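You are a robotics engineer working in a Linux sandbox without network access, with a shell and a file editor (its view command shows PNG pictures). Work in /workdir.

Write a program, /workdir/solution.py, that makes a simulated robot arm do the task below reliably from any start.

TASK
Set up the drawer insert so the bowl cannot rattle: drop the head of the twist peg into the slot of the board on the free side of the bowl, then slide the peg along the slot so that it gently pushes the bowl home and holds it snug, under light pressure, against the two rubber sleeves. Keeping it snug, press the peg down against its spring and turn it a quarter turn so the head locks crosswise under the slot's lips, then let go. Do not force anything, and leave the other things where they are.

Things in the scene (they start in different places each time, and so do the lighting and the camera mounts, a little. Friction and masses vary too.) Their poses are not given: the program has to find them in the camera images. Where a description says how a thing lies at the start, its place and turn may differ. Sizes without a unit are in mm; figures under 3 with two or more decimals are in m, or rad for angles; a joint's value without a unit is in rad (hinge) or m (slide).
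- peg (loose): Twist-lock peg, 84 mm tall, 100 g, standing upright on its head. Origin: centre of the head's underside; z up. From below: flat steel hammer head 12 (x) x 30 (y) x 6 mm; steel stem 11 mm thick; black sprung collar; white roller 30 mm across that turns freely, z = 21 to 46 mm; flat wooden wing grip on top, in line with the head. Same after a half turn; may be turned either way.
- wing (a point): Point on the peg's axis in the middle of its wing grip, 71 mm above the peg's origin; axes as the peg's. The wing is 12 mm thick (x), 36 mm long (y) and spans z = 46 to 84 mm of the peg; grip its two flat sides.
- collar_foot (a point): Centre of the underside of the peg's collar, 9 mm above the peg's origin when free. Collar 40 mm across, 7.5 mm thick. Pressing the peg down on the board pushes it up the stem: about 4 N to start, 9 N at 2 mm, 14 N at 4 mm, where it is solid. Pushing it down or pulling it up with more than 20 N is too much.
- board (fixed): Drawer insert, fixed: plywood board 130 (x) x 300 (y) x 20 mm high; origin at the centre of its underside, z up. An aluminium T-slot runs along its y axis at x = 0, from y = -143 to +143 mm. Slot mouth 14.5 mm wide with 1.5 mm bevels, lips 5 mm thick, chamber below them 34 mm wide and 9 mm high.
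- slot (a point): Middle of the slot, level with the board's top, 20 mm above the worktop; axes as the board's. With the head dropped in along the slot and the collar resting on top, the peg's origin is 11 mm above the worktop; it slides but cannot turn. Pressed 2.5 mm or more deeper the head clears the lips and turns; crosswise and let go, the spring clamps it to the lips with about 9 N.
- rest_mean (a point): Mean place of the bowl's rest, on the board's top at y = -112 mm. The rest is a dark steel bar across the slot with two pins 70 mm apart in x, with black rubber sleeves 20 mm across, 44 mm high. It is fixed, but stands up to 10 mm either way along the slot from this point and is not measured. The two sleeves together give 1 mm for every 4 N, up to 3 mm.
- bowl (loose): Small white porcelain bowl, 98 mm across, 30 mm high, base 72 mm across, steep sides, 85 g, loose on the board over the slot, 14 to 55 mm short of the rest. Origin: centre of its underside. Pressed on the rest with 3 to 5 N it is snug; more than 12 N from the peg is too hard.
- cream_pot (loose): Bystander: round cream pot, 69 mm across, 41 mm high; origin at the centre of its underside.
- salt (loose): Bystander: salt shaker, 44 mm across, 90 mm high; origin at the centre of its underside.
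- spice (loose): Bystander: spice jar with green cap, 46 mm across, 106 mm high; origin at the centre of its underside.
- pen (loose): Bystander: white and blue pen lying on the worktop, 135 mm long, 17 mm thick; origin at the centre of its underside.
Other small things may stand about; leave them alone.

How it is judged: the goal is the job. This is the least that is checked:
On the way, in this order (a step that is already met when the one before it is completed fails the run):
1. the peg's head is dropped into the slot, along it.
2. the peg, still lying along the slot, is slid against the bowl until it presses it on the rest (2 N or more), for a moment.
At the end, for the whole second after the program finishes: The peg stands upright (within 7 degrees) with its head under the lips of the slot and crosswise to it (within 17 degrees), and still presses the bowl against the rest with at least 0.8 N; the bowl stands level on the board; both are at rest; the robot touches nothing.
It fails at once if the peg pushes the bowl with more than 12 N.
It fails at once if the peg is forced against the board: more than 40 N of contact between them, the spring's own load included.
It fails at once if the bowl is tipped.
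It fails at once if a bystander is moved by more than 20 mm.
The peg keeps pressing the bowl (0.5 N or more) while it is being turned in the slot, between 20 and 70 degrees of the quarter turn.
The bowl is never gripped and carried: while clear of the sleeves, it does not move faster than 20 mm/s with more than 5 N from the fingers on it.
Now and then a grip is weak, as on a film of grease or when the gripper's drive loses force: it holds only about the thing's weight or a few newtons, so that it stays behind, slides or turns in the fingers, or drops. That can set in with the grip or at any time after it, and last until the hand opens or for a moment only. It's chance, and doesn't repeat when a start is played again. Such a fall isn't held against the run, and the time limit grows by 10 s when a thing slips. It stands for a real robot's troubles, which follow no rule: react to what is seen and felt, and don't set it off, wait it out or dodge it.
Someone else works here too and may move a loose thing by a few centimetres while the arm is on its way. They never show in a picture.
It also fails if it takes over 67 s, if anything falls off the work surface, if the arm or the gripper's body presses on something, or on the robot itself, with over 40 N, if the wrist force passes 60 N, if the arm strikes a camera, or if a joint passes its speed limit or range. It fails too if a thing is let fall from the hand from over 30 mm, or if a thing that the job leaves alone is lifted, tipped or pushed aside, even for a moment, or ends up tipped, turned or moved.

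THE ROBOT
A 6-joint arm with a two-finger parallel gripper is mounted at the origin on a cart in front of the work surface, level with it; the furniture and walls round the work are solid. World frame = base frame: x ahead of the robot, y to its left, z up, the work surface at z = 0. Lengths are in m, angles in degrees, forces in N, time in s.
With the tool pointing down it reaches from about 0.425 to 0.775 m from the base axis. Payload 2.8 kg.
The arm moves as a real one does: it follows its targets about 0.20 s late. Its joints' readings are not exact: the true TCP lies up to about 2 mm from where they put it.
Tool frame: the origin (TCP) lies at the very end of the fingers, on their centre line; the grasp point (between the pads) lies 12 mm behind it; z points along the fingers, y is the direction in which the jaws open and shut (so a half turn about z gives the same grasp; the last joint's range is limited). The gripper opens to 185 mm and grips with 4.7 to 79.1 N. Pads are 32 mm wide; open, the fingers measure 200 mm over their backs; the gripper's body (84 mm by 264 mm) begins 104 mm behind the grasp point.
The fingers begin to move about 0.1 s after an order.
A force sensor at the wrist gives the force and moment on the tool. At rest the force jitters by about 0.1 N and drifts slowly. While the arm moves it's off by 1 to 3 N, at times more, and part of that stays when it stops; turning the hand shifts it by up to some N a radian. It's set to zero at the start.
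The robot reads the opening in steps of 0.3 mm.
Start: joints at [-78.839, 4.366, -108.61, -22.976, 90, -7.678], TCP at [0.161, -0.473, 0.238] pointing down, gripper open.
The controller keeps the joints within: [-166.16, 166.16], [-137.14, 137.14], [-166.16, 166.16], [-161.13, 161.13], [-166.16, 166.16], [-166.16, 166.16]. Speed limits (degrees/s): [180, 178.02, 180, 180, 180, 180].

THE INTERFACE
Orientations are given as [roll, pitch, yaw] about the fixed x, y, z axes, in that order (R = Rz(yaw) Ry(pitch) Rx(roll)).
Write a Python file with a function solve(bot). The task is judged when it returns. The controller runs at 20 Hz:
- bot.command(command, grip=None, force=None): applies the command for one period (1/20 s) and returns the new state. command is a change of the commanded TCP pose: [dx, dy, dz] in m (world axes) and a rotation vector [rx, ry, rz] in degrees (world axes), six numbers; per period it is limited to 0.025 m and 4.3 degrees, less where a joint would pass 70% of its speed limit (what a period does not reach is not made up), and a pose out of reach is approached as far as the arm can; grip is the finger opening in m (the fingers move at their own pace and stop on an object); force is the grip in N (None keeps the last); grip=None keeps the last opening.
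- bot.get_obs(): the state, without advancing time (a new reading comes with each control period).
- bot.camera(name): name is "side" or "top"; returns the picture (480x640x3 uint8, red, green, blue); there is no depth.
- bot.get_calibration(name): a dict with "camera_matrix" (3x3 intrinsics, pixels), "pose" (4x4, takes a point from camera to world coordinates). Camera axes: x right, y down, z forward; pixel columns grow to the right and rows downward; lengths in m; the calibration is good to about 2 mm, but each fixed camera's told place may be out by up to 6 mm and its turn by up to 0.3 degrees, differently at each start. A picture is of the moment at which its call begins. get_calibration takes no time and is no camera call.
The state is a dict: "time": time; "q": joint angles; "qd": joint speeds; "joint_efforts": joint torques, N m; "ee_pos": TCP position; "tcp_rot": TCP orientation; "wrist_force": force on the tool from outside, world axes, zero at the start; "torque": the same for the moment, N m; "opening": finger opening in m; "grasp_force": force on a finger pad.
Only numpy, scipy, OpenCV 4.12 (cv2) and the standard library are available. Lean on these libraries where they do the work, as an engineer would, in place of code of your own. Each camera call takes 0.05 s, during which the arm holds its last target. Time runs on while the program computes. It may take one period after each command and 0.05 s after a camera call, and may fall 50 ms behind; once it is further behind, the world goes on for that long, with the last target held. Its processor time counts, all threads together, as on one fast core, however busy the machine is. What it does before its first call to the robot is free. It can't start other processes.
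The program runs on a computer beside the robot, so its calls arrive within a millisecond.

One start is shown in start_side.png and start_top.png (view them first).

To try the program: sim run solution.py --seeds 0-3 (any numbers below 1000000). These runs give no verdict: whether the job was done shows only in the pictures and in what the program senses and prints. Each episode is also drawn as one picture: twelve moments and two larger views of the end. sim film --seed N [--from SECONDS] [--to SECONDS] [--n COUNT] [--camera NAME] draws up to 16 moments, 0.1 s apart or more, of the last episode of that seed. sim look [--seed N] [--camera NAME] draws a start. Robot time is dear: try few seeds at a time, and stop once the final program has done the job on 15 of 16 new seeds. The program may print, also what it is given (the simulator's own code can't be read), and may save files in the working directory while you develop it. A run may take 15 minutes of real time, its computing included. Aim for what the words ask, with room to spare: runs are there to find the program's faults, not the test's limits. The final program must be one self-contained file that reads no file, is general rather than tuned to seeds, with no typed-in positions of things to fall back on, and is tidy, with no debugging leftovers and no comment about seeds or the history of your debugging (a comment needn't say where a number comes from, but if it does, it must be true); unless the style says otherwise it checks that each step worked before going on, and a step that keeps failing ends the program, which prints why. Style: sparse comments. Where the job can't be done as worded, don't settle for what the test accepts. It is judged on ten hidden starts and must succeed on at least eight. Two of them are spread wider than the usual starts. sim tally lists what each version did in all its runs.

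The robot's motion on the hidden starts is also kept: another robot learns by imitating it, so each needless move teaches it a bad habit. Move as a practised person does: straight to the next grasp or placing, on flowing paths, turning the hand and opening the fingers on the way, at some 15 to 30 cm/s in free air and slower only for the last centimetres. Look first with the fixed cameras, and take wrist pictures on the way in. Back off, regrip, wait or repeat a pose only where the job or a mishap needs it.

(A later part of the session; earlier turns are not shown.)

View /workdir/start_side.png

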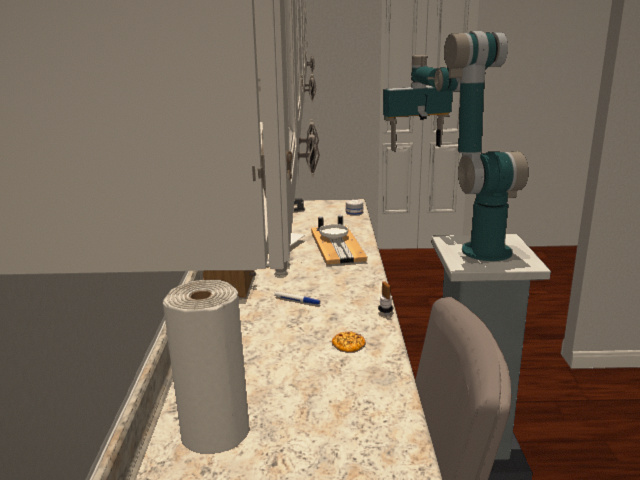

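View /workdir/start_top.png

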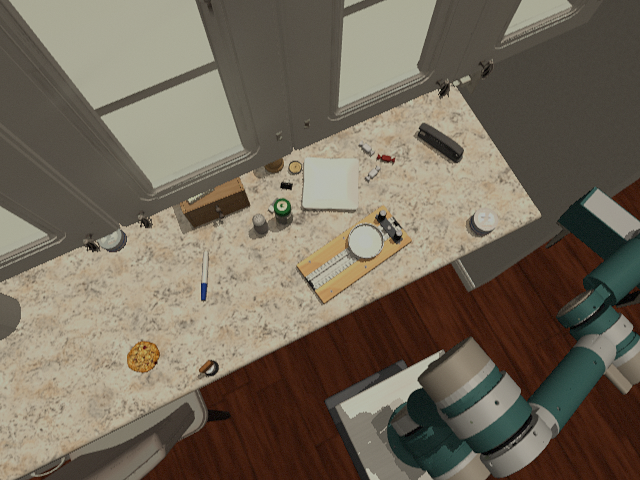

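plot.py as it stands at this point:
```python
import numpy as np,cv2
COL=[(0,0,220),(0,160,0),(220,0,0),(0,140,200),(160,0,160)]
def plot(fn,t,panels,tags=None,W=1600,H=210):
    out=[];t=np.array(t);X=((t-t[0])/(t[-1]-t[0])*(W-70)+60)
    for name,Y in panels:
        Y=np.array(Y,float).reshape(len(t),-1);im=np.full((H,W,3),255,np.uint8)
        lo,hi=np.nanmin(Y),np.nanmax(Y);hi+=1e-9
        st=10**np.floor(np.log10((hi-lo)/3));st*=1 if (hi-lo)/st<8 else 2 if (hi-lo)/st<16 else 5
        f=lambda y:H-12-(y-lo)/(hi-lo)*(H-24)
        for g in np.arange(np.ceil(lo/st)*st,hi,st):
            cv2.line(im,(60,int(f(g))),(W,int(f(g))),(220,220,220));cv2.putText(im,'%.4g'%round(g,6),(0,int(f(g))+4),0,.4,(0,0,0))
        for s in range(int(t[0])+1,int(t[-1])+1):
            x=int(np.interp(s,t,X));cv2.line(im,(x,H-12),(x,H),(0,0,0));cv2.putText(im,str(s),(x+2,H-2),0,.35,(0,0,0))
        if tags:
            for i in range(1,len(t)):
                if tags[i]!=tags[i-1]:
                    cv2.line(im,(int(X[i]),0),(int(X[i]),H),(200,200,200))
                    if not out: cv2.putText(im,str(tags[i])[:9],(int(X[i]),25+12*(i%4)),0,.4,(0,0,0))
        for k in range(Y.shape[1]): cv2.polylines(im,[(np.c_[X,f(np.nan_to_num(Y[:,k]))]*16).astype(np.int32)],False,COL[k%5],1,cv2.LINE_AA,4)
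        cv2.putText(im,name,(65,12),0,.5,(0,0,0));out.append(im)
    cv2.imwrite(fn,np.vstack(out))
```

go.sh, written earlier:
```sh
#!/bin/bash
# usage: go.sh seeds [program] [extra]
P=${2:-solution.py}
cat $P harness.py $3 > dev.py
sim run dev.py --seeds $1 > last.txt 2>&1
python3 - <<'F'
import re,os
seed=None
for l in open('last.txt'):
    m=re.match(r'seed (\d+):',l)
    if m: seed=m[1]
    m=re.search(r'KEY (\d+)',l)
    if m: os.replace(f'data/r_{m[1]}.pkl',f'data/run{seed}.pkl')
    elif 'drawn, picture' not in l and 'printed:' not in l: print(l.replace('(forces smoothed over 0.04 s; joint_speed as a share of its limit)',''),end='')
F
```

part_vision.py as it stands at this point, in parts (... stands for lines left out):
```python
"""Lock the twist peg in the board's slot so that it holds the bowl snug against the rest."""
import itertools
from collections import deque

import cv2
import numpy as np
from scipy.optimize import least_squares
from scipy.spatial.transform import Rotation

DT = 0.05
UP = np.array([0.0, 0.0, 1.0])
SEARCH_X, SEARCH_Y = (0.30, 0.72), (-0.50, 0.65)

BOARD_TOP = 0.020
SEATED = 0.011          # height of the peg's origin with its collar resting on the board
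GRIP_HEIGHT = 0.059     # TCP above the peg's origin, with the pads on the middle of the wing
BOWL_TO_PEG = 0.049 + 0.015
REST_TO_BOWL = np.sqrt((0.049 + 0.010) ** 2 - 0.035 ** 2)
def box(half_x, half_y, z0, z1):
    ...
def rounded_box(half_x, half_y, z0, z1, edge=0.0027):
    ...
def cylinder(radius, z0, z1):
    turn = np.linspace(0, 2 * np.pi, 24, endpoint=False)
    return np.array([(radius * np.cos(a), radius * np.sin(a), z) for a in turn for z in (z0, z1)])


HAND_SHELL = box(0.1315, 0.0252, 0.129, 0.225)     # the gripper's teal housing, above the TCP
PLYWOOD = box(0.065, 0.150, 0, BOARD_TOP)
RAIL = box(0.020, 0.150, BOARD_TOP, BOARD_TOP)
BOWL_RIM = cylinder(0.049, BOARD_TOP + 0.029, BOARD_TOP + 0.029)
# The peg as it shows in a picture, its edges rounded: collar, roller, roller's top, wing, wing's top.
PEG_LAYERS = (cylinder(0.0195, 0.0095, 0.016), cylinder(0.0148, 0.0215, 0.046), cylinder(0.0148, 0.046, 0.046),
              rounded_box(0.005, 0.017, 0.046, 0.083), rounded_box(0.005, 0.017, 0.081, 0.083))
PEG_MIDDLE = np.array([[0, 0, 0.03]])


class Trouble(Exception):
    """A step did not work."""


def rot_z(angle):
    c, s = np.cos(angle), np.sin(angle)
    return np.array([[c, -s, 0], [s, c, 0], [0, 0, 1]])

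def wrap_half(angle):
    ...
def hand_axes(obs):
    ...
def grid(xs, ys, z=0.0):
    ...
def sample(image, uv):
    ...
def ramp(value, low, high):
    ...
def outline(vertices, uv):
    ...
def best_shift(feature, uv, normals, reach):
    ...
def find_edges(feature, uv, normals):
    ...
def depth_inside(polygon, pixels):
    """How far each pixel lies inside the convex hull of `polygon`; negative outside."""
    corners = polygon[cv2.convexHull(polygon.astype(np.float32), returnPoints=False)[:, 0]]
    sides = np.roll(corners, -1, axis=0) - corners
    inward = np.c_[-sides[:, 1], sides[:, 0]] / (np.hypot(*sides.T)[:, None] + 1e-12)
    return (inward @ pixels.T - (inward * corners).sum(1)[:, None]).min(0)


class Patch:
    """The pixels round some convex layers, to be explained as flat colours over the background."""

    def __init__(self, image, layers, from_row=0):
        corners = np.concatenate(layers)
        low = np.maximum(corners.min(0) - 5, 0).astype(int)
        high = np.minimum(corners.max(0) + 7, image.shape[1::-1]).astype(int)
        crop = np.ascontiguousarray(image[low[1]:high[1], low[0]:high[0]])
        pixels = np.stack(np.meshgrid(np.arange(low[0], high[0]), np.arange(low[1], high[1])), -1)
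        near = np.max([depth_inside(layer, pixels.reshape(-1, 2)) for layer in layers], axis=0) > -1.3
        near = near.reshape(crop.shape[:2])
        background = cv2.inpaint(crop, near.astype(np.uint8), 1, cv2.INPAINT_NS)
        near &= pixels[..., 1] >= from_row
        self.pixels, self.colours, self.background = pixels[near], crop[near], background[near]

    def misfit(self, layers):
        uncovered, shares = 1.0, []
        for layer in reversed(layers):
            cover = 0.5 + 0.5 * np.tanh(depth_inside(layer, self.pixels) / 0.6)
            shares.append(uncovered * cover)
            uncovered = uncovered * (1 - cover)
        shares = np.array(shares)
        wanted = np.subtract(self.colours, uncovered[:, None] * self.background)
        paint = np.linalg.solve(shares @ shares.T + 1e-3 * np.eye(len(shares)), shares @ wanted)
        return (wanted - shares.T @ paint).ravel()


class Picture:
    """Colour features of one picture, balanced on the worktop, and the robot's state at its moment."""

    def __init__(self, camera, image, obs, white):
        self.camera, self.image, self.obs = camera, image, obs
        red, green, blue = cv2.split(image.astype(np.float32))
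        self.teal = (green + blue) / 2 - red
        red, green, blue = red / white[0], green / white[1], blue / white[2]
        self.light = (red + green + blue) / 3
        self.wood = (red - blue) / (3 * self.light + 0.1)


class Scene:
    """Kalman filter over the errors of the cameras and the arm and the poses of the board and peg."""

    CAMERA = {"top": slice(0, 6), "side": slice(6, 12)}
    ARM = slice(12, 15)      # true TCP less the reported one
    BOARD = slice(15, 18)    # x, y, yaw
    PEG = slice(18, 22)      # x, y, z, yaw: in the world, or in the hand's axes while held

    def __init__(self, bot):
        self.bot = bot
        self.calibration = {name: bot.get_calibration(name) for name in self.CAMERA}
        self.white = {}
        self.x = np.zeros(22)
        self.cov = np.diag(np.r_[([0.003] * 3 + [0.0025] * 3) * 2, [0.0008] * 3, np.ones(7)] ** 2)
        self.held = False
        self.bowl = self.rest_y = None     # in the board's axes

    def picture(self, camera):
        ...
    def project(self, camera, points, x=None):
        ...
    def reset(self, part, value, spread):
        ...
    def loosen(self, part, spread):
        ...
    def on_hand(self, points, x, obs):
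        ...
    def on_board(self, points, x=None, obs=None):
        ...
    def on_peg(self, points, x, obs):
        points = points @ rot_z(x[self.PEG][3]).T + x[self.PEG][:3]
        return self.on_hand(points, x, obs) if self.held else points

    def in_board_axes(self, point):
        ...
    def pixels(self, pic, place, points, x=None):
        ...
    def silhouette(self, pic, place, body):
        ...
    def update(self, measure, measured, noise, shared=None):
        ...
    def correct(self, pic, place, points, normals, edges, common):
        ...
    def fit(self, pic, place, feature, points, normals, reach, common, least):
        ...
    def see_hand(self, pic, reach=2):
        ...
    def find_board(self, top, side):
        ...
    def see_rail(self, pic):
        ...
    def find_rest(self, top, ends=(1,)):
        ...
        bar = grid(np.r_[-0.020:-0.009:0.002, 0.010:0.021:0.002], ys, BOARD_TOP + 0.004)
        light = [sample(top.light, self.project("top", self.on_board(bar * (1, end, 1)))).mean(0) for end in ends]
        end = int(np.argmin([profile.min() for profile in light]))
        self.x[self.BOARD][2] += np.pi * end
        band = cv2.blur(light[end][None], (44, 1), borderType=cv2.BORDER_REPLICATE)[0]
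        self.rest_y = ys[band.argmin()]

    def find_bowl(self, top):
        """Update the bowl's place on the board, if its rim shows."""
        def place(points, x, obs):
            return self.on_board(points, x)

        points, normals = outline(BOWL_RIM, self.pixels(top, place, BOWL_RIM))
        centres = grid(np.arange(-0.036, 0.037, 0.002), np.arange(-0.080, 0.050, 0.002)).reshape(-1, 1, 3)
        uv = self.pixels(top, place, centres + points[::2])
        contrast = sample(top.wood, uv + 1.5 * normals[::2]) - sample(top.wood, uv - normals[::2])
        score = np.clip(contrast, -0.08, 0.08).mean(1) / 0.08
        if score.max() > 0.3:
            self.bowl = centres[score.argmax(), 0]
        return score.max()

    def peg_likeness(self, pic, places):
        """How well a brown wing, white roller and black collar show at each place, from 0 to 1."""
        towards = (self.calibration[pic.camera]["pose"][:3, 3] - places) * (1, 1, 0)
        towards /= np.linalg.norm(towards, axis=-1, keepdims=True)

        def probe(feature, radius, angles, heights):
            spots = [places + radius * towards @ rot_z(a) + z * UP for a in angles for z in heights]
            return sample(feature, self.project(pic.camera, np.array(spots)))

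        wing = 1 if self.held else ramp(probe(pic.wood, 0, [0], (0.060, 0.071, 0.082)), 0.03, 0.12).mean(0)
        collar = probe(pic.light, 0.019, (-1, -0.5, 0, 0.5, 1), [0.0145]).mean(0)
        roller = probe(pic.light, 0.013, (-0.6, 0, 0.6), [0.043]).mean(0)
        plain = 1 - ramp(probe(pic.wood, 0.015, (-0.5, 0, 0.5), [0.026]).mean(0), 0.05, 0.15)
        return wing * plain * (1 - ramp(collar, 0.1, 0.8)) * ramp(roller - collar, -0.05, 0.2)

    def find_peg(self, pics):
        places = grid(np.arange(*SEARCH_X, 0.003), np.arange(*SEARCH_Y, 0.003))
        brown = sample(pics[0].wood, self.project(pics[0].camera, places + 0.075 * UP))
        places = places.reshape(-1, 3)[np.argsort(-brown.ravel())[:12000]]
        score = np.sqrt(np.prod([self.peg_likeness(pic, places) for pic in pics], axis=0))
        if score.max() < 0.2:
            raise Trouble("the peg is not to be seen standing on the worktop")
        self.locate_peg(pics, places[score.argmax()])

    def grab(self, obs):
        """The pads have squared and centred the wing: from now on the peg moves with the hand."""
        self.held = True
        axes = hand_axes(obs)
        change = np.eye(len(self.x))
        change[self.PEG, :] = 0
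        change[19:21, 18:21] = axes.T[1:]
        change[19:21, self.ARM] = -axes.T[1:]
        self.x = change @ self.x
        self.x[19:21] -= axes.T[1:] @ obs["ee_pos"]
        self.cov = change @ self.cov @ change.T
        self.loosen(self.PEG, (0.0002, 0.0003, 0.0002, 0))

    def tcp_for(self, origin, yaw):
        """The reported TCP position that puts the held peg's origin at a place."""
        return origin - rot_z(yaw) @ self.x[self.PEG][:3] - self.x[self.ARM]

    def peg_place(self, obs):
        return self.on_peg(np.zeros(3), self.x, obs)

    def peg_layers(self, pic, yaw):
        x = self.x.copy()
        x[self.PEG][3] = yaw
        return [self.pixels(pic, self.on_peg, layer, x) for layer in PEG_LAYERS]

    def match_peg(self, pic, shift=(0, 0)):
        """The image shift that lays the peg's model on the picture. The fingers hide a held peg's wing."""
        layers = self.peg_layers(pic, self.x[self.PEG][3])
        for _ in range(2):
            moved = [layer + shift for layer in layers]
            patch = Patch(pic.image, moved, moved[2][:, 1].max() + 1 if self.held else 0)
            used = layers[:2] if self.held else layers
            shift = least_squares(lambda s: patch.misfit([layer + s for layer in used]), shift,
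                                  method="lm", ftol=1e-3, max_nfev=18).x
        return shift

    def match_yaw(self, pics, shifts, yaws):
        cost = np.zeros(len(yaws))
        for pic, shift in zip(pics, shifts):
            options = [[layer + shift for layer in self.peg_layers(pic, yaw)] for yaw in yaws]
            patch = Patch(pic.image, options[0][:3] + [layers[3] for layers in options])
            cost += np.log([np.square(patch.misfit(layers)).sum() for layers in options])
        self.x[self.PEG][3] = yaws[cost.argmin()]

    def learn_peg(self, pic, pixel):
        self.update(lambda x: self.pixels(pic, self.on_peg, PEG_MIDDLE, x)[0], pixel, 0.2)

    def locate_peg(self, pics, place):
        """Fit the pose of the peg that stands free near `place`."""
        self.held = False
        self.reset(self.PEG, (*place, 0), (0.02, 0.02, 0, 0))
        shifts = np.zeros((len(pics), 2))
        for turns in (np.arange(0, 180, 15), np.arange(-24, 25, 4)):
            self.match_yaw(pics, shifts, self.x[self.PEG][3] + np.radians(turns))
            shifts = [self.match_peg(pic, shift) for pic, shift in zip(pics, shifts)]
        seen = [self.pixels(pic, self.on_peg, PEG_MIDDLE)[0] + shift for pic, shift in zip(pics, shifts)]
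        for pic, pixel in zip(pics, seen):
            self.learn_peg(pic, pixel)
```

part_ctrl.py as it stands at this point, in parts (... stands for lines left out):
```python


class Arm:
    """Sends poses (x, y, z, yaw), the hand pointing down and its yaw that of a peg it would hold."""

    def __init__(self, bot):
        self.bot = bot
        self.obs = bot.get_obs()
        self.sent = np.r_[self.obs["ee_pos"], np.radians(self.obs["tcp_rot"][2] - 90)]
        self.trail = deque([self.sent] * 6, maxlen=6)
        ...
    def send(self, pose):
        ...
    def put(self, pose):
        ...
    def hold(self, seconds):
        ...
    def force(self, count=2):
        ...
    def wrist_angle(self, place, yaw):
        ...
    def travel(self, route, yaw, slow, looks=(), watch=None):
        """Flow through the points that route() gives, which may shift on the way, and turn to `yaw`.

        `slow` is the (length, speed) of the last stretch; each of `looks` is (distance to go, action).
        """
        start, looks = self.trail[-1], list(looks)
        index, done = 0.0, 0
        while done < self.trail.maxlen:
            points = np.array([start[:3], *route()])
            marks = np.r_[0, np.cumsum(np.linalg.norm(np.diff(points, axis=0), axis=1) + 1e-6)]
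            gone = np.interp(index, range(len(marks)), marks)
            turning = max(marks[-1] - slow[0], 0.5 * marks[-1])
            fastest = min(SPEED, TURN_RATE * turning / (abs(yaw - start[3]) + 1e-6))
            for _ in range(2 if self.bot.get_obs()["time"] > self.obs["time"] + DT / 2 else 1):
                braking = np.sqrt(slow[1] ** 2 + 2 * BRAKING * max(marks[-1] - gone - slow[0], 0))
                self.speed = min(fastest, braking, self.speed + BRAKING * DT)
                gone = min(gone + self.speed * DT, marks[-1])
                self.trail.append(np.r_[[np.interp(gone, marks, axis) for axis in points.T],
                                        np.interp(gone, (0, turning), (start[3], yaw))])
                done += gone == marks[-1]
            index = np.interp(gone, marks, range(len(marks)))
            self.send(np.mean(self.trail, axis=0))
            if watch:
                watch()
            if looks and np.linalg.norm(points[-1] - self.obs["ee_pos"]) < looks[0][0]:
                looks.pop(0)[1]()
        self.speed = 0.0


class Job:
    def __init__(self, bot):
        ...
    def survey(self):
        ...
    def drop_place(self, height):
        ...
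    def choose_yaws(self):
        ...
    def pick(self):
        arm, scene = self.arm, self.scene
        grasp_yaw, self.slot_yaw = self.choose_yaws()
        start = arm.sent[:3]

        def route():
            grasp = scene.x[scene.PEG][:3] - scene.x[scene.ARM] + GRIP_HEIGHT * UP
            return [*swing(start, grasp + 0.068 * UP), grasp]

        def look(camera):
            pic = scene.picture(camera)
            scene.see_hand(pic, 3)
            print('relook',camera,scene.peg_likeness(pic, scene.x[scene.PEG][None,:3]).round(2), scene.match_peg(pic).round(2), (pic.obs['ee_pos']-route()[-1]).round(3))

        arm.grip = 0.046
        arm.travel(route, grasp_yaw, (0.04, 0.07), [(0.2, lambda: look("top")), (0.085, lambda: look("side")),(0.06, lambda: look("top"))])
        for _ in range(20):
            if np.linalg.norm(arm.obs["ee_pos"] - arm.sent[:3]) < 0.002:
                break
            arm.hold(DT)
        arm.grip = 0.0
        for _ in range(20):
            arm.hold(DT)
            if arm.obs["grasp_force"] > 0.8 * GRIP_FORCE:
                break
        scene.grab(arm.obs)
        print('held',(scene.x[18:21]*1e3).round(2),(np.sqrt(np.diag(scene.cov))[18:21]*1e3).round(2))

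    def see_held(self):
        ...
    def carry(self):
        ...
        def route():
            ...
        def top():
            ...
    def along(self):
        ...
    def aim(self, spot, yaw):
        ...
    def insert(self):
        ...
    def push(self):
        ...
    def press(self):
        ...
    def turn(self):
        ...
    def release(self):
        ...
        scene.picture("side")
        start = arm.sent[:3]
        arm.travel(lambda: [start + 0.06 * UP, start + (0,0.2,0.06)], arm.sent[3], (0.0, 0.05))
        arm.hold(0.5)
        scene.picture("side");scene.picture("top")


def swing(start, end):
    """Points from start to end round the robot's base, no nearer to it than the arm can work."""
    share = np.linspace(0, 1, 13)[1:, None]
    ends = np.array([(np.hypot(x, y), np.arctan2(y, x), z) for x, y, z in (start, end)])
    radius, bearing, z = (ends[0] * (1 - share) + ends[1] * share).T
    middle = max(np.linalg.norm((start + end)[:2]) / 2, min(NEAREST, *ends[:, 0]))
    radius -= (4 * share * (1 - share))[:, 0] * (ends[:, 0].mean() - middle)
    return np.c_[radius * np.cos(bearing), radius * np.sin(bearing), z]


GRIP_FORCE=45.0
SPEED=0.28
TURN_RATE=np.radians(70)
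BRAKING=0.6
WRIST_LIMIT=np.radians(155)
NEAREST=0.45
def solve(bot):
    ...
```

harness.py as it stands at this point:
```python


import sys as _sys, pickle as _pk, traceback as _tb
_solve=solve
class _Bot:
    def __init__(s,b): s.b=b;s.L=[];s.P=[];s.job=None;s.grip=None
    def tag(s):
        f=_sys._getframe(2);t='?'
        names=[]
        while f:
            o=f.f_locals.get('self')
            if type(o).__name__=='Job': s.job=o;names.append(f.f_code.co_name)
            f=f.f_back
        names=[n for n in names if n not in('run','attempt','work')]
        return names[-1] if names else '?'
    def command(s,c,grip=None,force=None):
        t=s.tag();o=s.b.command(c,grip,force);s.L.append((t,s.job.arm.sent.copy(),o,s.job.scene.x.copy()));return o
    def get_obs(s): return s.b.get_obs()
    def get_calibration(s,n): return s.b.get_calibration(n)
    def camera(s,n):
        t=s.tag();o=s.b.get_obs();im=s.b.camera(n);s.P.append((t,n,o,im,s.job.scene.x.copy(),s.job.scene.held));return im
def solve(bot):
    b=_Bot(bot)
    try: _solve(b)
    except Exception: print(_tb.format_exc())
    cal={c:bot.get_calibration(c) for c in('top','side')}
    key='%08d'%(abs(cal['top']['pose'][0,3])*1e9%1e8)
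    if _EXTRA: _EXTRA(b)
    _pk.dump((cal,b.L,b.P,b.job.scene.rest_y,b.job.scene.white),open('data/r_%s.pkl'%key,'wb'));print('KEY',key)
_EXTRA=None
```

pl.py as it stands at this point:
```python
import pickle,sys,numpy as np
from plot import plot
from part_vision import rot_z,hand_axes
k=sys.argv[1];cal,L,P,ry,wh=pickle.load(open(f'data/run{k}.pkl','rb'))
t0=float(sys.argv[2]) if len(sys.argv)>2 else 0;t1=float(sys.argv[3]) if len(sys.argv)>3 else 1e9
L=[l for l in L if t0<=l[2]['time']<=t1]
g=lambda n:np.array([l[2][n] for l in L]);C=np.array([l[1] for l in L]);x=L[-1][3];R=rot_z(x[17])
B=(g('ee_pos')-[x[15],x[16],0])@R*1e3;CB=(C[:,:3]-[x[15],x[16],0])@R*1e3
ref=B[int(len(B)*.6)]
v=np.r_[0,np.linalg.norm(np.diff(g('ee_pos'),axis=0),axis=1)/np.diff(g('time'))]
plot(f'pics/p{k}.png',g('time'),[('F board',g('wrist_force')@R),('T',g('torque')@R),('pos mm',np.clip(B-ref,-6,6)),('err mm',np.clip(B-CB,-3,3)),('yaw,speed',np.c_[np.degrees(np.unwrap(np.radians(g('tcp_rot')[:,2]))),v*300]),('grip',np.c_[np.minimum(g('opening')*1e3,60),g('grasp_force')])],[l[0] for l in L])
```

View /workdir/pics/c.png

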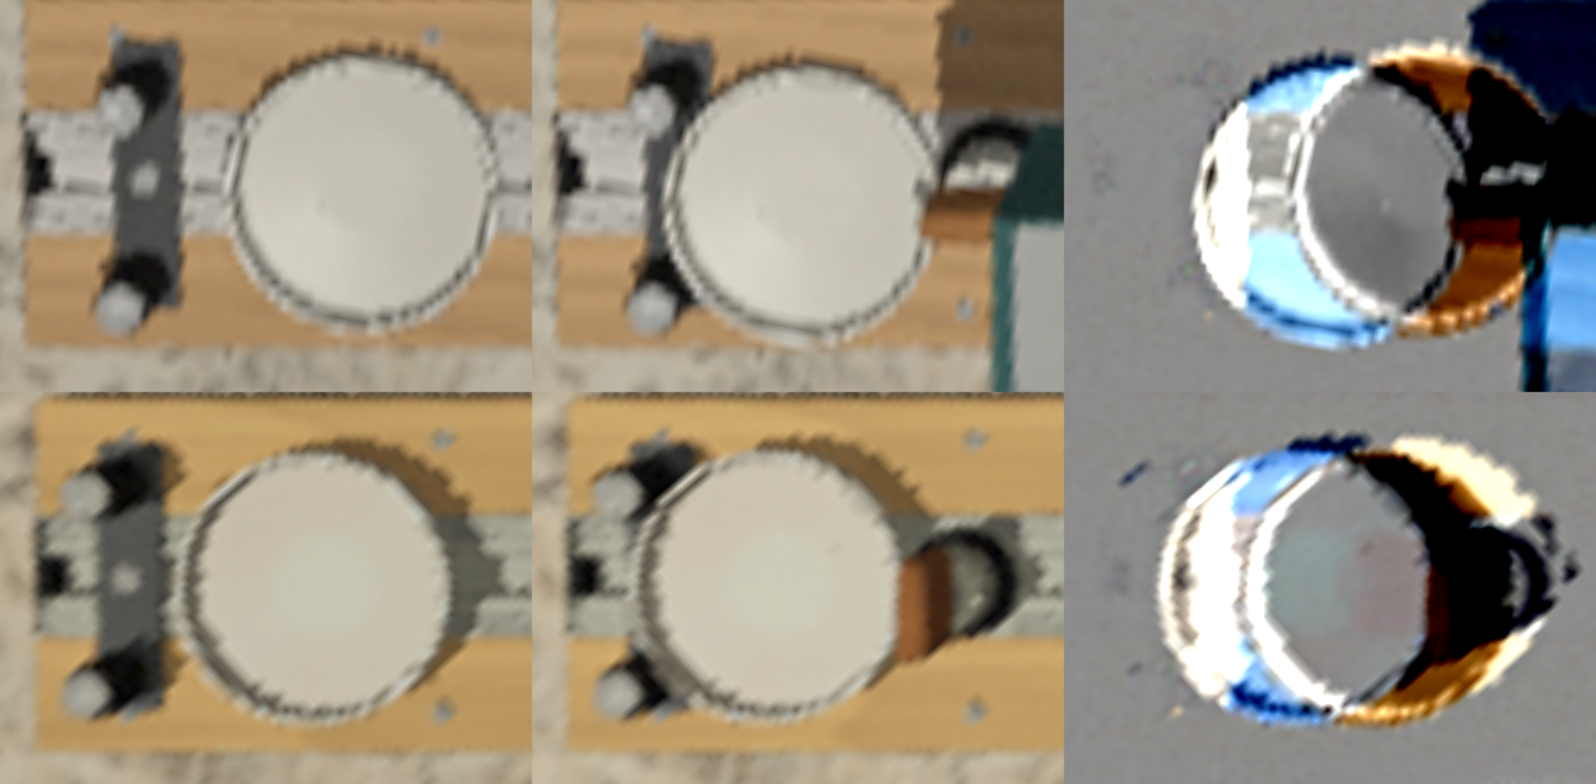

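```bash
cd /workdir; python3 - <<'E'
s=open('part_vision.py').read()
s=s.replace('''

def box(''','''
SPEED, ACCELERATION, TURN_RATE = 0.28, 0.6, np.radians(70)
NEAREST = 0.45          # the hand keeps this far from the base's axis
WRIST_LIMIT = np.radians(155)
GRIP_FORCE = 45.0
PEG_WEIGHT = 1.0
LEVER = 0.28            # from the wrist sensor down to the bowl's rim
SNUG = 4.2
# While locking, across the slot, along it and upwards: the bands for the force and the stiffness in N/m.
FORCE_LOW, FORCE_HIGH = np.array([-2.0, 3.0, 11.5]), np.array([2.0, 5.5, 13.0])
STIFFNESS = np.array([10000.0, 3500.0, 3000.0])
TRIES = 4


def box(''',1)
s=s.replace('''    """A step did not work."""
''','''    """The job cannot go on."""


class Slip(Trouble):
    """The fingers do not hold the peg as they should."""


class Moved(Trouble):
    """The peg is no longer where the hand is heading."""
''')
s=s.replace('''def grid(''','''def swing(start, end):
    """Points from start to end, bent round the robot's base where a straight line would come too near."""
    share = np.linspace(0, 1, 13)[1:]
    ends = np.array([(np.hypot(x, y), np.arctan2(y, x), z) for x, y, z in (start, end)])
    radius, bearing, z = np.outer(ends[0], 1 - share) + np.outer(ends[1], share)
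    middle = max(np.linalg.norm((start + end)[:2]) / 2, min(NEAREST, *ends[:, 0]))
    radius -= 4 * share * (1 - share) * (ends[:, 0].mean() - middle)
    return np.c_[radius * np.cos(bearing), radius * np.sin(bearing), z]


def grid(''',1)
a=s.index('    def find_bowl');
s=s[:a]+'''    def find_bowl(self, top):
        """Update the bowl's place on the board, if its rim shows."""
        points, normals = outline(BOWL_RIM, self.pixels(top, self.on_board, BOWL_RIM))
        points, normals = points[::2], normals[::2]
        centres = grid(np.arange(-0.036, 0.037, 0.002), np.arange(-0.080, 0.050, 0.002)).reshape(-1, 1, 3)
        uv = self.pixels(top, self.on_board, centres + points)
        contrast = sample(top.wood, uv + 1.5 * normals) - sample(top.wood, uv - normals)
        score = np.clip(contrast / 0.08, -1, 1).mean(1)
        if score.max() > 0.4:
            self.bowl = centres[score.argmax(), 0]

    def off_board(self, places):
        x, y, _ = abs(self.in_board_axes(places)).T
        return (x > 0.075) | (y > 0.168)

    def probe(self, pic, feature, places, radius, angles, heights):
        """Sample a feature on the camera's side of upright cylinders standing at `places`."""
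        towards = (self.calibration[pic.camera]["pose"][:3, 3] - places) * (1, 1, 0)
        towards /= np.linalg.norm(towards, axis=-1, keepdims=True)
        spots = [places + radius * towards @ rot_z(angle) + z * UP for angle in angles for z in heights]
        return sample(feature, self.project(pic.camera, np.array(spots)))

    def find_tall_things(self, pics):
        """Mark the places where both cameras see the shaded side of something like a jar."""
        places = grid(np.arange(*SEARCH_X, 0.008), np.arange(*SEARCH_Y, 0.008)).reshape(-1, 3)
        tall = self.off_board(places) & (np.linalg.norm(places - self.x[self.PEG][:3], axis=1) > 0.04)
        for pic in pics:
            side = places, 0.02, (-0.6, 0, 0.6), (0.02, 0.035, 0.05)
            shaded = (self.probe(pic, pic.light, *side) < 0.8) & (self.probe(pic, pic.wood, *side) < 0.08)
            tall &= shaded.mean(0) > 0.75
        self.tall = places[tall]

    def peg_likeness(self, pic, places, wing=True):
        """How well a black collar, white roller and brown wing show at each place, from 0 to 1."""
        collar = self.probe(pic, pic.light, places, 0.019, (-1, -0.5, 0, 0.5, 1), [0.0145]).mean(0)
        roller = self.probe(pic, pic.light, places, 0.013, (-0.6, 0, 0.6), [0.043]).mean(0)
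        tint = self.probe(pic, pic.wood, places, 0.015, (-0.5, 0, 0.5), [0.026]).mean(0)
        score = ramp(collar, 0.8, 0.1) * ramp(roller - collar, -0.05, 0.2) * ramp(tint, 0.15, 0.05)
        if wing:
            score *= ramp(self.probe(pic, pic.wood, places, 0, [0], (0.060, 0.071, 0.082)), 0.03, 0.12).mean(0)
        return score

    def peg_layers(self, pic, yaw):
        x = self.x.copy()
        x[self.PEG][3] = yaw
        return [self.pixels(pic, self.on_peg, layer, x) for layer in PEG_LAYERS]

    def match_peg(self, pic, shift=(0, 0), wing=True):
        """The image shift that lays the peg's model on the picture; without `wing`, its lower part only."""
        layers = self.peg_layers(pic, self.x[self.PEG][3])
        used = layers if wing else layers[:2]
        for _ in range(2):
            moved = [layer + shift for layer in layers]
            patch = Patch(pic.image, moved, 0 if wing else moved[2][:, 1].max() + 1)
            shift = least_squares(lambda s: patch.misfit([layer + s for layer in used]), shift,
                                  method="lm", ftol=1e-3, max_nfev=18).x
        return shift

    def match_yaw(self, pics, shifts, yaws):
        cost = np.zeros(len(yaws))
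        for pic, shift in zip(pics, shifts):
            options = [[layer + shift for layer in self.peg_layers(pic, yaw)] for yaw in yaws]
            patch = Patch(pic.image, options[0][:3] + [layers[3] for layers in options])
            cost += np.log([np.square(patch.misfit(layers)).sum() for layers in options])
        self.x[self.PEG][3] = yaws[cost.argmin()]

    def peg_pixel(self, pic, x=None):
        return self.pixels(pic, self.on_peg, PEG_MIDDLE, x)[0]

    def learn_peg(self, pic, pixel):
        self.update(lambda x: self.peg_pixel(pic, x), pixel, 0.2)

    def locate_peg(self, pics, place):
        """Fit the pose of the peg that stands free near `place`."""
        self.held = False
        self.reset(self.PEG, (*place, 0), (0.02, 0.02, 0, 0))
        shifts = np.zeros((len(pics), 2))
        for turns in (np.arange(0, 180, 15), np.arange(-24, 25, 4)):
            self.match_yaw(pics, shifts, self.x[self.PEG][3] + np.radians(turns))
            shifts = [self.match_peg(pic, shift) for pic, shift in zip(pics, shifts)]
        seen = [self.peg_pixel(pic) + shift for pic, shift in zip(pics, shifts)]
        for pic, pixel in zip(pics, seen):
            self.learn_peg(pic, pixel)

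    def find_peg(self, top, side):
        """Look all over for the peg, standing on the worktop, on the board or in the slot."""
        places = grid(np.arange(*SEARCH_X, 0.003), np.arange(*SEARCH_Y, 0.003))
        brown = sample(top.wood, self.project("top", places + 0.075 * UP))
        places = places.reshape(-1, 3)[np.argsort(-brown.ravel())[:12000]]
        places[~self.off_board(places), 2] = BOARD_TOP
        places = np.r_[places, self.on_board(grid([0], np.arange(-0.02, 0.13, 0.002), SEATED)[0])]
        score = np.sqrt(self.peg_likeness(top, places) * self.peg_likeness(side, places))
        if score.max() < 0.35:
            raise Trouble("the peg is not to be seen standing upright")
        self.locate_peg([top, side], places[score.argmax()])

    def spot_peg(self, side, reach, wing=True):
        """Where the free peg shows near its last known place, or None."""
        here = self.x[self.PEG][:3]
        steps = np.arange(-reach, reach, 0.002)
        places = here + grid(steps, steps).reshape(-1, 3)
        score = self.peg_likeness(side, places, wing)
        if here[2] < SEATED / 2:
            score *= self.off_board(places)
        if score.max() < 0.3:
            return None
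        return places[score.argmax()]

    def shift_to(self, pic, place, wing):
        """The peg's image shift from where it is expected, fitted from a start at `place`."""
        start = self.project(pic.camera, place + PEG_MIDDLE)[0] - self.peg_pixel(pic)
        return self.match_peg(pic, start, wing)

    def track_held_peg(self, side):
        """Refine the peg's place in the hand, allowing for its having slid down."""
        slides = np.arange(-0.026, 0.004, 0.001)
        places = self.peg_place(side.obs) + slides[:, None] * UP
        score = self.peg_likeness(side, places, wing=False) * np.where(abs(slides) < 0.003, 1, 0.6)
        if score.max() < 0.15:
            return
        shift = self.shift_to(side, places[score.argmax()], wing=False)
        if abs(shift[1]) > 1:
            self.loosen(self.PEG, (0, 0.001, 0.01, 0))
        self.learn_peg(side, self.peg_pixel(side) + shift)

    def grab(self, obs):
        """The pads have squared and centred the wing: from now on the peg moves with the hand."""
        self.held = True
        axes = hand_axes(obs) * (0, 1, 1)
        change = np.eye(len(self.x))
        change[self.PEG] = 0
        change[self.PLACE, self.PLACE], change[self.PLACE, self.ARM] = axes.T, -axes.T
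        self.x = change @ self.x
        self.x[self.PLACE] -= obs["ee_pos"] @ axes
        self.cov = change @ self.cov @ change.T
        self.loosen(self.PLACE, (0.0002, 0.0003, 0.0002))

    def put_down(self, place, yaw, spread):
        self.held = False
        self.reset(self.PEG, (*place, yaw), (*spread, 0))

    def tcp_for(self, origin, yaw):
        """The reported TCP position that puts the held peg's origin at a place."""
        return origin - rot_z(yaw) @ self.x[self.PLACE] - self.x[self.ARM]

    def peg_place(self, obs):
        return self.on_peg(np.zeros(3), self.x, obs)
'''
s=s.replace("self.x[self.PEG][:3]","self.x[self.PLACE]").replace("x[self.PEG][:3]","x[self.PLACE]")
s=s.replace("while held\n","while held\n    PLACE = slice(18, 21)\n")
s=s.replace("# in the board's axes\n","# in the board's axes\n        self.tall = np.zeros((0, 3))\n")
open('part_vision.py','w').write(s)
E
cat > part_ctrl.py <<'E'


class Arm:
    """Sends poses (x, y, z, yaw), the hand pointing down and its yaw that of a peg it would hold."""

    def __init__(self, bot):
        self.bot = bot
        self.obs = bot.get_obs()
        self.sent = np.r_[self.obs["ee_pos"], np.radians(self.obs["tcp_rot"][2] - 90)]
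        self.trail = deque([self.sent] * 6, maxlen=6)     # averaged, to round the corners of a route
        self.speed = 0.0
        self.grip = None
        self.loads = deque(maxlen=6)
        self.zero = np.zeros(3)

    def send(self, pose):
        change = pose - self.sent
        change /= max(1, np.linalg.norm(change[:3]) / 0.0249, abs(change[3]) / np.radians(4.29))
        self.sent = self.sent + change
        self.obs = self.bot.command([*change[:3], 0, 0, np.degrees(change[3])], self.grip, GRIP_FORCE)
        # Sideways force is taken from the moment, which shifts far less when the hand turns.
        moment = self.obs["torque"]
        self.loads.append(np.array([-moment[1] / LEVER, moment[0] / LEVER, self.obs["wrist_force"][2]]))

    def put(self, pose):
        self.trail.extend([pose] * self.trail.maxlen)
        self.speed = 0.0
        self.send(pose)

    def wait(self, done, seconds):
        """Come to rest until done() holds, for at most the given time."""
        self.speed = 0.0
        for _ in range(round(seconds / DT)):
            if done():
                return True
            self.trail.append(self.trail[-1])
            self.send(np.mean(self.trail, axis=0))
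        return done()

    def arrive(self, within):
        self.wait(lambda: np.linalg.norm(self.obs["ee_pos"] - self.trail[-1][:3]) < within, 1.0)

    def open(self, width):
        self.grip = width
        self.wait(lambda: self.obs["opening"] > width - 0.003, 1.0)

    def tare(self):
        self.zero = np.mean(self.loads, axis=0)

    def load(self, count=2):
        return np.mean(list(self.loads)[-count:], axis=0) - self.zero

    def wrist_angle(self, place, yaw):
        x, y, _ = self.obs["ee_pos"]
        swung = np.arctan2(place[1], place[0]) - np.arctan2(y, x)
        return np.radians(self.obs["q"][5]) + swung - (yaw - self.sent[3])

    def travel(self, route, yaw, first=(0, SPEED), last=(0.0, 0.05), looks=(), watch=None):
        """Flow through the points that route() gives, which may shift on the way, and turn to `yaw`.

        `first` and `last` are the (length, speed) of slow stretches; `looks` are (distance to go, action).
        """
        start, looks = self.trail[-1], list(looks)
        index, rested = 0.0, 0
        while rested < self.trail.maxlen:
            points = np.array([start[:3], *route()])
            marks = np.r_[0, np.cumsum(np.linalg.norm(np.diff(points, axis=0), axis=1) + 1e-6)]
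            gone = np.interp(index, range(len(marks)), marks)
            turning = (first[0], max(marks[-1] - last[0], (marks[-1] + first[0]) / 2))
            cruise = min(SPEED, TURN_RATE * np.ptp(turning) / (abs(yaw - start[3]) + 1e-6))
            took_picture = self.bot.get_obs()["time"] > self.obs["time"] + DT / 2
            for _ in range(1 + took_picture):
                braking = np.sqrt(last[1] ** 2 + 2 * ACCELERATION * max(marks[-1] - gone - last[0], 0))
                self.speed = min(first[1] if gone < first[0] else cruise, braking, self.speed + ACCELERATION * DT)
                gone = min(gone + self.speed * DT, marks[-1])
                self.trail.append(np.array([*(np.interp(gone, marks, axis) for axis in points.T),
                                            np.interp(gone, turning, (start[3], yaw))]))
                rested += gone == marks[-1]
            index = np.interp(gone, marks, range(len(marks)))
            self.send(np.mean(self.trail, axis=0))
            if watch:
                watch()
            if looks and np.linalg.norm(points[-1] - self.obs["ee_pos"]) < looks[0][0]:
                looks.pop(0)[1]()
        self.speed = 0.0


class Job:
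    def __init__(self, bot):
        self.arm = Arm(bot)
        self.scene = Scene(bot)
        self.slot_yaw = None            # the hand's yaw with the head along the slot
        self.turned = 0.0               # how far it has turned from there
        self.goal = None                # for the peg's origin, in the board's axes
        self.seat = SEATED              # the origin's height at which the collar was felt to touch
        self.trim = np.zeros(3)         # makes up for the arm's missing its targets

    def run(self):
        self.survey()
        self.persist(self.fetch, self.find_again)
        self.persist(self.fasten, self.regrip)
        self.release()

    def persist(self, step, recover):
        for tries_left in reversed(range(TRIES)):
            try:
                return step()
            except (Slip, Moved) as why:
                if not tries_left:
                    raise Trouble(f"{why}, after {TRIES} tries")
                print(f"{self.arm.obs['time']:.1f} s: {why}; trying again")
                if recover:
                    recover()

    def look(self, camera, reach=3):
        pic = self.scene.picture(camera)
        self.scene.see_hand(pic, reach)
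        return pic

    def survey(self):
        scene = self.scene
        pics = self.look("top", 7), self.look("side", 7)
        scene.find_board(*pics)
        scene.find_bowl(pics[0])
        if scene.bowl is None:
            raise Trouble("the bowl is not to be seen on the board")
        scene.find_peg(*pics)
        scene.find_tall_things(pics)

    def fetch(self):
        self.persist(self.reach, None)
        self.close()
        if abs(self.scene.peg_place(self.arm.obs)[2] - SEATED) < 0.004:
            self.resume_in_slot()
            return
        self.carry()
        self.insert()

    def drop_spot(self, height):
        return np.array([0, min(self.scene.bowl[1] + BOWL_TO_PEG + 0.022, 0.124), height])

    def choose_yaws(self):
        """The yaws for grasping and for the slot that need least turning within the wrist's range."""
        arm, scene = self.arm, self.scene
        now = arm.sent[3]

        def options(place, yaw):
            yaws = now + wrap_half(yaw - now) + np.pi * np.arange(-1, 2)
            return [yaw for yaw in yaws if abs(arm.wrist_angle(place, yaw)) < WRIST_LIMIT]

        pairs = itertools.product(options(scene.x[scene.PLACE], scene.x[scene.PEG][3]),
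                                  options(scene.on_board(self.drop_spot(0)), scene.x[scene.BOARD][2]))
        return min(pairs, key=lambda pair: abs(pair[0] - now) + 2 * abs(pair[1] - pair[0]))

    def grasp_place(self):
        return self.scene.x[self.scene.PLACE] - self.scene.x[self.scene.ARM] + GRIP_HEIGHT * UP

    def reach(self):
        """Bring the open fingers round the wing, checking on the way that the peg is still there."""
        arm, scene = self.arm, self.scene
        yaw, self.slot_yaw = self.choose_yaws()
        start = arm.trail[-1][:3]
        above = (0.068 if np.linalg.norm((start - self.grasp_place())[:2]) > 0.08 else 0.048) * UP
        risen = np.r_[start[:2], max(start[2], (self.grasp_place() + above)[2])]

        def check(wing):
            side = self.look("side")
            place = scene.spot_peg(side, 0.07 if wing else 0.03, wing)
            if place is None or np.linalg.norm(scene.shift_to(side, place, wing)) < 1.2:
                return
            if wing:
                top = scene.picture("top")
                in_view = scene.peg_likeness(top, place + grid([0], np.arange(-0.008, 0.009, 0.002))[0]).max() > 0.4
                scene.locate_peg([top, side] if in_view else [side], place)
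            else:
                scene.put_down(place, scene.x[scene.PEG][3], (0.002, 0.004, 0))
            raise Moved("the peg has moved")

        arm.grip = 0.046
        arm.travel(lambda: [risen, *swing(risen, self.grasp_place() + above), self.grasp_place()], yaw,
                   last=(0.04, 0.07), looks=[(0.13, lambda: check(True)), (0.066, lambda: check(True)),
                                             (0.04, lambda: self.look("top"))])
        check(False)
        arm.arrive(0.002)

    def close(self):
        arm = self.arm
        for _ in range(TRIES):
            arm.grip = 0.0
            firm = arm.wait(lambda: arm.obs["grasp_force"] > 0.8 * GRIP_FORCE, 0.7)
            if not 0.010 < arm.obs["opening"] < 0.015:
                raise Slip("the fingers did not close on the wing")
            if firm:
                self.scene.grab(arm.obs)
                self.trim = arm.sent[:3] - arm.obs["ee_pos"]
                return
            arm.open(0.024)
        raise Trouble("the gripper does not reach its force")

    def check_held(self):
        if self.arm.obs["opening"] < 0.008:
            raise Slip("the peg slipped out of the fingers")

    def check_firm(self):
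        self.check_held()
        if self.arm.obs["grasp_force"] < 0.7 * GRIP_FORCE:
            raise Slip("the grip has gone weak")

    def carry(self):
        arm, scene = self.arm, self.scene
        start, origin = arm.sent[:3], scene.peg_place(arm.obs)
        scene.loosen(scene.ARM, [0.0004] * 3)
        path = np.linspace(origin, scene.on_board(self.drop_spot(0)), 30)[:, :2]
        things = np.r_[scene.tall, scene.on_board(np.array([scene.bowl, (0, scene.rest_y, 0)]))][:, :2]
        height = 0.120 if cdist(path, things).min() < 0.072 else max(0.048, origin[2] + 0.04)
        lifted = start + (height - origin[2]) * UP

        def over_slot(z):
            return scene.tcp_for(scene.on_board(self.drop_spot(z)), self.slot_yaw) + self.trim

        def track():
            scene.track_held_peg(self.look("side"))

        arm.travel(lambda: [lifted, *swing(lifted, over_slot(height)), over_slot(0.025)], self.slot_yaw,
                   first=(0.035, 0.12), last=(0.02, 0.05), watch=self.check_held,
                   looks=[(0.15, lambda: scene.find_bowl(self.look("top"))), (0.06, track), (0.025, track)])
        track()

    def find_again(self):
        """Open the hand and find the peg: first where it was taken from, then anywhere."""
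        arm, scene = self.arm, self.scene
        arm.open(0.046)
        scene.put_down(self.taken_from[:3], self.taken_from[3], (0.02, 0.02, 0))
        side = self.look("side")
        place = scene.spot_peg(side, 0.05)
        if place is not None:
            scene.locate_peg([side], place)
            return
        risen = np.r_[arm.sent[:2], 0.15]
        aside = rot_z(-0.7) @ risen
        aside[:2] *= NEAREST / np.linalg.norm(aside[:2])
        arm.travel(lambda: [risen, *swing(risen, aside)], arm.sent[3])
        arm.arrive(0.01)
        pics = self.look("top"), self.look("side")
        scene.find_bowl(pics[0])
        scene.find_peg(*pics)

    def peg_spot(self):
        return self.scene.in_board_axes(self.scene.peg_place(self.arm.obs))

    def load(self, count=2):
        """The force on the peg: across the slot, away from the rest, and upwards."""
        return self.arm.load(count) @ rot_z(self.scene.x[self.scene.BOARD][2])

    def step(self):
        yaw = self.slot_yaw + self.turned
        self.arm.put(np.r_[self.scene.tcp_for(self.scene.on_board(self.goal), yaw) + self.trim, yaw])
        self.check_held()

    def yield_sideways(self):
        across = self.load()[0]
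        self.goal[0] += 0.0003 * DT * (across - np.clip(across, -1, 1))

    def lower(self):
        """Lower the peg until it meets something, and return the force that it meets."""
        while self.load(1)[2] < 2.0:
            if self.peg_spot()[2] < SEATED - 0.003:
                return np.zeros(3)
            self.goal[2] -= DT * (0.012 if self.goal[2] > SEATED + 0.001 else 0.005)
            self.yield_sideways()
            self.step()
        return self.load(1)

    def insert(self):
        """Drop the head into the slot, feeling for the mouth if it lands on a lip."""
        arm = self.arm
        self.goal = self.drop_spot(0.025)
        for _ in range(4):
            self.step()
        arm.tare()
        for sidestep in (0.0025, -0.005, 0.0075, -0.010, 0.0125, -0.015):
            across, _, upwards = self.lower()
            self.goal[2] = self.peg_spot()[2] + 0.0004
            if self.peg_spot()[2] > SEATED + 0.004:
                self.step()
                self.scene.track_held_peg(self.look("side"))
            if self.peg_spot()[2] < SEATED + 0.004:
                self.seat = self.peg_spot()[2]
                self.goal[2] = self.seat + 0.0004
                return
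            self.goal[2] = self.peg_spot()[2] + 0.003
            for tick in range(14):
                if tick == 6:
                    self.goal[0] += np.copysign(0.0012, across) if abs(across) > 0.5 * upwards else sidestep
                self.step()
        raise Trouble("the head does not find the slot")

    def home(self):
        return self.scene.rest_y + REST_TO_BOWL + BOWL_TO_PEG

    def fasten(self):
        if abs(self.turned) < np.radians(12):
            self.push()
        self.lock()

    def push(self):
        """Slide along the slot, slowly at the last, until the bowl is snug against the rest."""
        if self.seat < SEATED - 0.0025:
            raise Slip("the peg slid up in the fingers")
        speed, steady = 0.0, 0
        for _ in range(round(15 / DT)):
            self.check_firm()
            force, spot = self.load()[1], self.peg_spot()
            if spot[1] < self.home() - 0.008:
                raise Slip("the peg slides in the fingers instead of pressing the bowl")
            pace = np.clip(2.5 * (self.goal[1] - self.home() - 0.001), 0.004, 0.04)
            if force > 1.5:
                pace = 0.0009 * (SNUG - force)
                self.goal[1] = max(self.goal[1], spot[1] - 0.001)
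            speed = min(speed + 0.1 * DT, pace)
            self.goal[1] -= speed * DT
            self.yield_sideways()
            self.step()
            steady = steady + 1 if abs(force - SNUG) < 0.5 else 0
            if steady >= 3:
                self.goal[1] = self.peg_spot()[1]
                return
        raise Trouble("the bowl does not settle against the rest")

    def lock(self):
        """Press the peg down and turn it crosswise, holding its place and keeping each force in its band."""
        scene = self.scene
        way = np.sign(self.turned or self.arm.obs["q"][5])
        pressed = self.seat - 0.0033
        past = deque([self.peg_spot()] * 4, maxlen=4)     # the arm follows four periods late
        rate, steady = 0.0, 0
        for _ in range(round(10 / DT)):
            self.check_firm()
            force, spot = self.load(), self.peg_spot()
            if spot[2] < self.seat - 0.0062:
                raise Slip("the peg slides in the fingers instead of going down")
            if abs(self.arm.obs["torque"][2]) > 0.45 or self.arm.obs["opening"] > 0.0135:
                self.turned = wrap_half(np.radians(self.arm.obs["tcp_rot"][2] - 90) - self.slot_yaw) * 0.8
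                self.step()
                raise Slip("the head catches on the lips")
            excess = force - np.clip(force, FORCE_LOW, FORCE_HIGH)
            if self.goal[2] > pressed and force[2] < FORCE_LOW[2]:
                self.goal[2] -= 0.006 * DT
                excess[1:] = np.maximum(excess[1:], 0)
            eased = spot + excess / STIFFNESS
            self.goal = np.where(excess * (eased - self.goal) > 0, eased, self.goal)
            self.trim += 3 * DT * rot_z(scene.x[scene.BOARD][2]) @ (past[0] - spot)
            past.append(self.goal.copy())
            ready = force[2] > (9.5 if rate else 11) and 2 < force[1] < 8 and abs(force[0]) < 10
            left = np.pi / 2 - abs(self.turned)
            top_rate = np.radians(np.interp(np.degrees(left), (0, 12, 70, 82), (15, 50, 50, 18)))
            rate = min(rate + np.radians(150) * DT, top_rate) if ready else 0.0
            self.turned += way * min(rate * DT, left)
            self.step()
            steady = steady + 1 if left < 1e-6 and ready else 0
            if steady >= 5:
                return
        raise Trouble("the peg cannot be turned while it presses the bowl")

    def regrip(self):
        """Let the peg stand in the slot, move the pads back onto the middle of its wing and close again."""
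        arm, scene = self.arm, self.scene
        if abs(self.turned) < np.radians(12):
            self.turned = 0.0
        spot = np.array([0, max(self.peg_spot()[1], self.home()), SEATED - (0.002 if self.turned else 0)])
        yaw = self.slot_yaw + self.turned
        arm.open(0.030)
        scene.put_down(scene.on_board(spot), yaw, (0.001, 0.005, 0.0003))
        side = self.look("side")
        place = scene.spot_peg(side, 0.02, wing=False)
        if place is None:
            raise Trouble("the peg is no longer standing in the slot")
        scene.learn_peg(side, scene.peg_pixel(side) + scene.shift_to(side, place, wing=False))
        arm.travel(lambda: [self.grasp_place()], yaw)
        arm.wait(lambda: False, 0.4)
        self.close()
        self.resume_in_slot()

    def resume_in_slot(self):
        self.goal = self.peg_spot()
        self.seat = self.goal[2] + (0.002 if self.turned else 0)
        self.goal[2] += 0 if self.turned else 0.0004

    def release(self):
        arm, scene = self.arm, self.scene
        place = scene.peg_place(arm.obs) + 0.001 * UP
        arm.open(0.036)
        above = arm.sent[:3] + 0.07 * UP
        arm.travel(lambda: [above], arm.sent[3])
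        arm.arrive(0.005)
        side = self.look("side")
        if scene.peg_likeness(side, place + grid([-0.002, 0, 0.002], [-0.004, 0, 0.004]).reshape(-1, 3)).max() < 0.2:
            raise Trouble("the peg is not to be seen standing in the slot after letting go")
        print("The peg is locked against the bowl.")


def solve(bot):
    try:
        Job(bot).run()
    except Trouble as why:
        print("Stopped:", why)
E
python3 - <<'E'
s=open('/workdir/part_ctrl.py').read()
s=s.replace("""        self.persist(self.reach, None)
""","""        self.persist(self.reach, None)
        self.taken_from = self.scene.x[self.scene.PEG].copy()
""").replace("""        self.turned = 0.0               #""","""        self.taken_from = None
        self.turned = 0.0               #""")
s=s.replace("""            arm.grip = 0.0
            firm""","""            arm.tare()
            arm.zero[2] -= PEG_WEIGHT
            arm.grip = 0.0
            firm""")
open('/workdir/part_ctrl.py','w').write(s)
s=open('/workdir/part_vision.py').read()
s=s.replace("from scipy.spatial.transform","from scipy.spatial.distance import cdist\nfrom scipy.spatial.transform")
open('/workdir/solution.py','w').write(s+open('/workdir/part_ctrl.py').read())
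E
rm part_vision.py part_ctrl.py; sed -i 's/part_vision/solution/' *.py
cat > harness.py <<'E'


import sys as _sys, pickle as _pk, traceback as _tb
_solve=solve
class _Bot:
    def __init__(s,b):
        s.b=b;s.job=None
        cal={c:b.get_calibration(c) for c in('top','side')}
        key='%08d'%(abs(cal['top']['pose'][0,3])*1e9%1e8);print('KEY',key,flush=True)
        s.f=open('data/r_%s.pkl'%key,'wb');s.w('cal',cal)
    def w(s,*a): _pk.dump(a,s.f);s.f.flush()
    def tag(s):
        f=_sys._getframe(2);names=[]
        while f:
            o=f.f_locals.get('self')
            if type(o).__name__=='Job': s.job=o;names.append(f.f_code.co_name)
            if f.f_code.co_name=='_extra': names.append('extra')
            f=f.f_back
        names=[n for n in names if n not in('run','persist','fetch','fasten')]
        return names[-1] if names else '?'
    def command(s,c,grip=None,force=None):
        t=s.tag();o=s.b.command(c,grip,force);j=s.job
        s.w('L',(t,j.arm.sent.copy(),o,j.scene.x.copy(),dict(goal=None if j.goal is None else j.goal.copy(),zero=j.arm.zero.copy(),seat=j.seat,turned=j.turned,rest=j.scene.rest_y,held=j.scene.held,white=j.scene.white,bowl=j.scene.bowl,trim=j.trim.copy())));return o
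    def get_obs(s): return s.b.get_obs()
    def get_calibration(s,n): return s.b.get_calibration(n)
    def camera(s,n):
        t=s.tag();o=s.b.get_obs();im=s.b.camera(n);s.w('P',(t,n,o,im,s.job.scene.x.copy(),s.job.scene.held));return im
def solve(bot):
    b=_Bot(bot)
    try:
        _solve(b)
        if _extra: _extra(b.job)
    except Exception: print(_tb.format_exc())
_extra=None
E
cat > extra.py <<'E'

def _extra(job):
    """Development only: unlock, back off, and photograph the bowl before and after; probe the slot's walls."""
    arm,scene=job.arm,job.scene
    if abs(job.turned)<1.5: return
    top=arm.sent.copy();away=top[:3]+(-0.03,0.22,0.01)
    def photo():
        arm.travel(lambda:[top[:3],away],top[3]);arm.wait(lambda:False,.5);scene.picture('top');scene.picture('top');scene.picture('side')
    photo()
    low=top[:3]-0.07*UP
    job.trim=np.array([-.0001,.0005,-.0008])
    low=scene.tcp_for(scene.on_board(job.goal+(0,0,.0013)),top[3])+job.trim
    arm.travel(lambda:[top[:3],low],top[3],last=(.03,.05));arm.wait(lambda:False,.5)
    arm.grip=0;arm.wait(lambda:False,.6)
    t=job.turned
    for i in range(10): job.step()
    for i in range(1,21): job.goal[1]+=.0005;job.step()
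    for i in range(1,31): job.turned=t*(1-i/30);job.step()
    job.goal[2]=job.seat+.001
    for i in range(30): job.goal[1]+=.0003;job.step()
    for i in range(10): job.step()
    arm.tare();w=[]
    for s in (1,-1):
        while job.load(1)[0]*s>-1.5 and abs(job.goal[0])<.006: job.goal[0]+=s*.00008;job.step()
        w.append(job.peg_spot()[0]*1e3)
    print('walls %.2f %.2f centre %.2f'%(*w,np.mean(w)))
    job.goal[0]=np.mean(w)/1e3
    for i in range(10): job.step()
    arm.open(.036);top[:2]=arm.sent[:2];top[3]=arm.sent[3];photo()
E
cat > logs.py <<'E'
import pickle,numpy as np
from solution import *
def load(k):
    f=open(f'data/run{k}.pkl','rb');R=[]
    try:
        while 1: R.append(pickle.load(f))
    except Exception: pass
    cal=R[0][1];L=[r[1] for r in R if r[0]=='L'];P=[r[1] for r in R if r[0]=='P']
    class B:
        def get_calibration(s,c): return cal[c]
    sc=Scene(B());sc.x=L[-1][3].copy();return sc,L,P
def spot(sc,l):
    sc.x=l[3];sc.held=l[4]['held'];return sc.in_board_axes(sc.peg_place(l[2]))
def loadof(l):
    o=l[2];return (np.array([-o['torque'][1]/LEVER,o['torque'][0]/LEVER,o['wrist_force'][2]])-l[4]['zero'])@rot_z(l[3][17])
E
cat > pl.py <<'E'
import sys
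from logs import *
from plot import plot
k=sys.argv[1];sc,L,P=load(k)
t0=float(sys.argv[2]) if len(sys.argv)>2 else [l for l in L if l[0]=='insert'][0][2]['time'];t1=float(sys.argv[3]) if len(sys.argv)>3 else [l for l in L if l[0]!='extra'][-1][2]['time']
L=[l for l in L if t0<=l[2]['time']<=t1]
g=lambda n:np.array([l[2][n] for l in L]);R=rot_z(L[-1][3][17]);ref=np.array([0,L[-1][4]['rest']+REST_TO_BOWL+BOWL_TO_PEG,SEATED])
S=np.clip((np.array([spot(sc,l) for l in L])-ref)*1e3,-6,6);G=np.clip((np.array([ref if l[4]['goal'] is None else l[4]['goal'] for l in L])-ref)*1e3,-6,6)
v=np.r_[0,np.linalg.norm(np.diff(g('ee_pos'),axis=0),axis=1)/np.diff(g('time'))]
plot(f'pics/p{k}.png',g('time'),[('load',[loadof(l) for l in L]),('spot',S),('goal-spot',np.clip(G-S,-2,2)),('trim',np.array([l[4]['trim'] for l in L])@R*1e3),('Tz',g('torque')[:,2]),('yaw,speed,open,grip',np.c_[np.degrees([l[4]['turned'] for l in L]),v*300,np.minimum(g('opening')*1e3,60),g('grasp_force')])],[l[0] for l in L],H=190)
E
./go.sh 0-3 solution.py extra.py
```

```text
seed 0: ran (37.02 s, 0.07 s of it while the program computed)
  peaks : {'wrist_N': 23.75, 'joint_speed': 0.33}
    The peg is locked against the bowl.
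    walls -1.86 -2.20 centre -2.03
seed 1: ran (36.78 s, 0.08 s of it while the program computed)
  peaks : {'wrist_N': 14.74, 'joint_speed': 0.33}
    The peg is locked against the bowl.
    walls 1.06 -1.67 centre -0.31
seed 2: ran (26.33 s, 0.08 s of it while the program computed)
  peaks : {'wrist_N': 5.97, 'joint_speed': 0.48}; upsets: ['peg was moved 19 mm at 3.7 s']
    3.9 s: the peg has moved; trying again
    Stopped: the bowl does not settle against the rest
seed 3: ran (38.78 s, 0.07 s of it while the program computed)
  peaks : {'wrist_N': 17.17, 'joint_speed': 0.33}; upsets: ['peg was moved 25 mm at 2.8 s']
    3.4 s: the peg has moved; trying again
    The peg is locked against the bowl.
    walls 1.30 -1.42 centre -0.06
4 run
```

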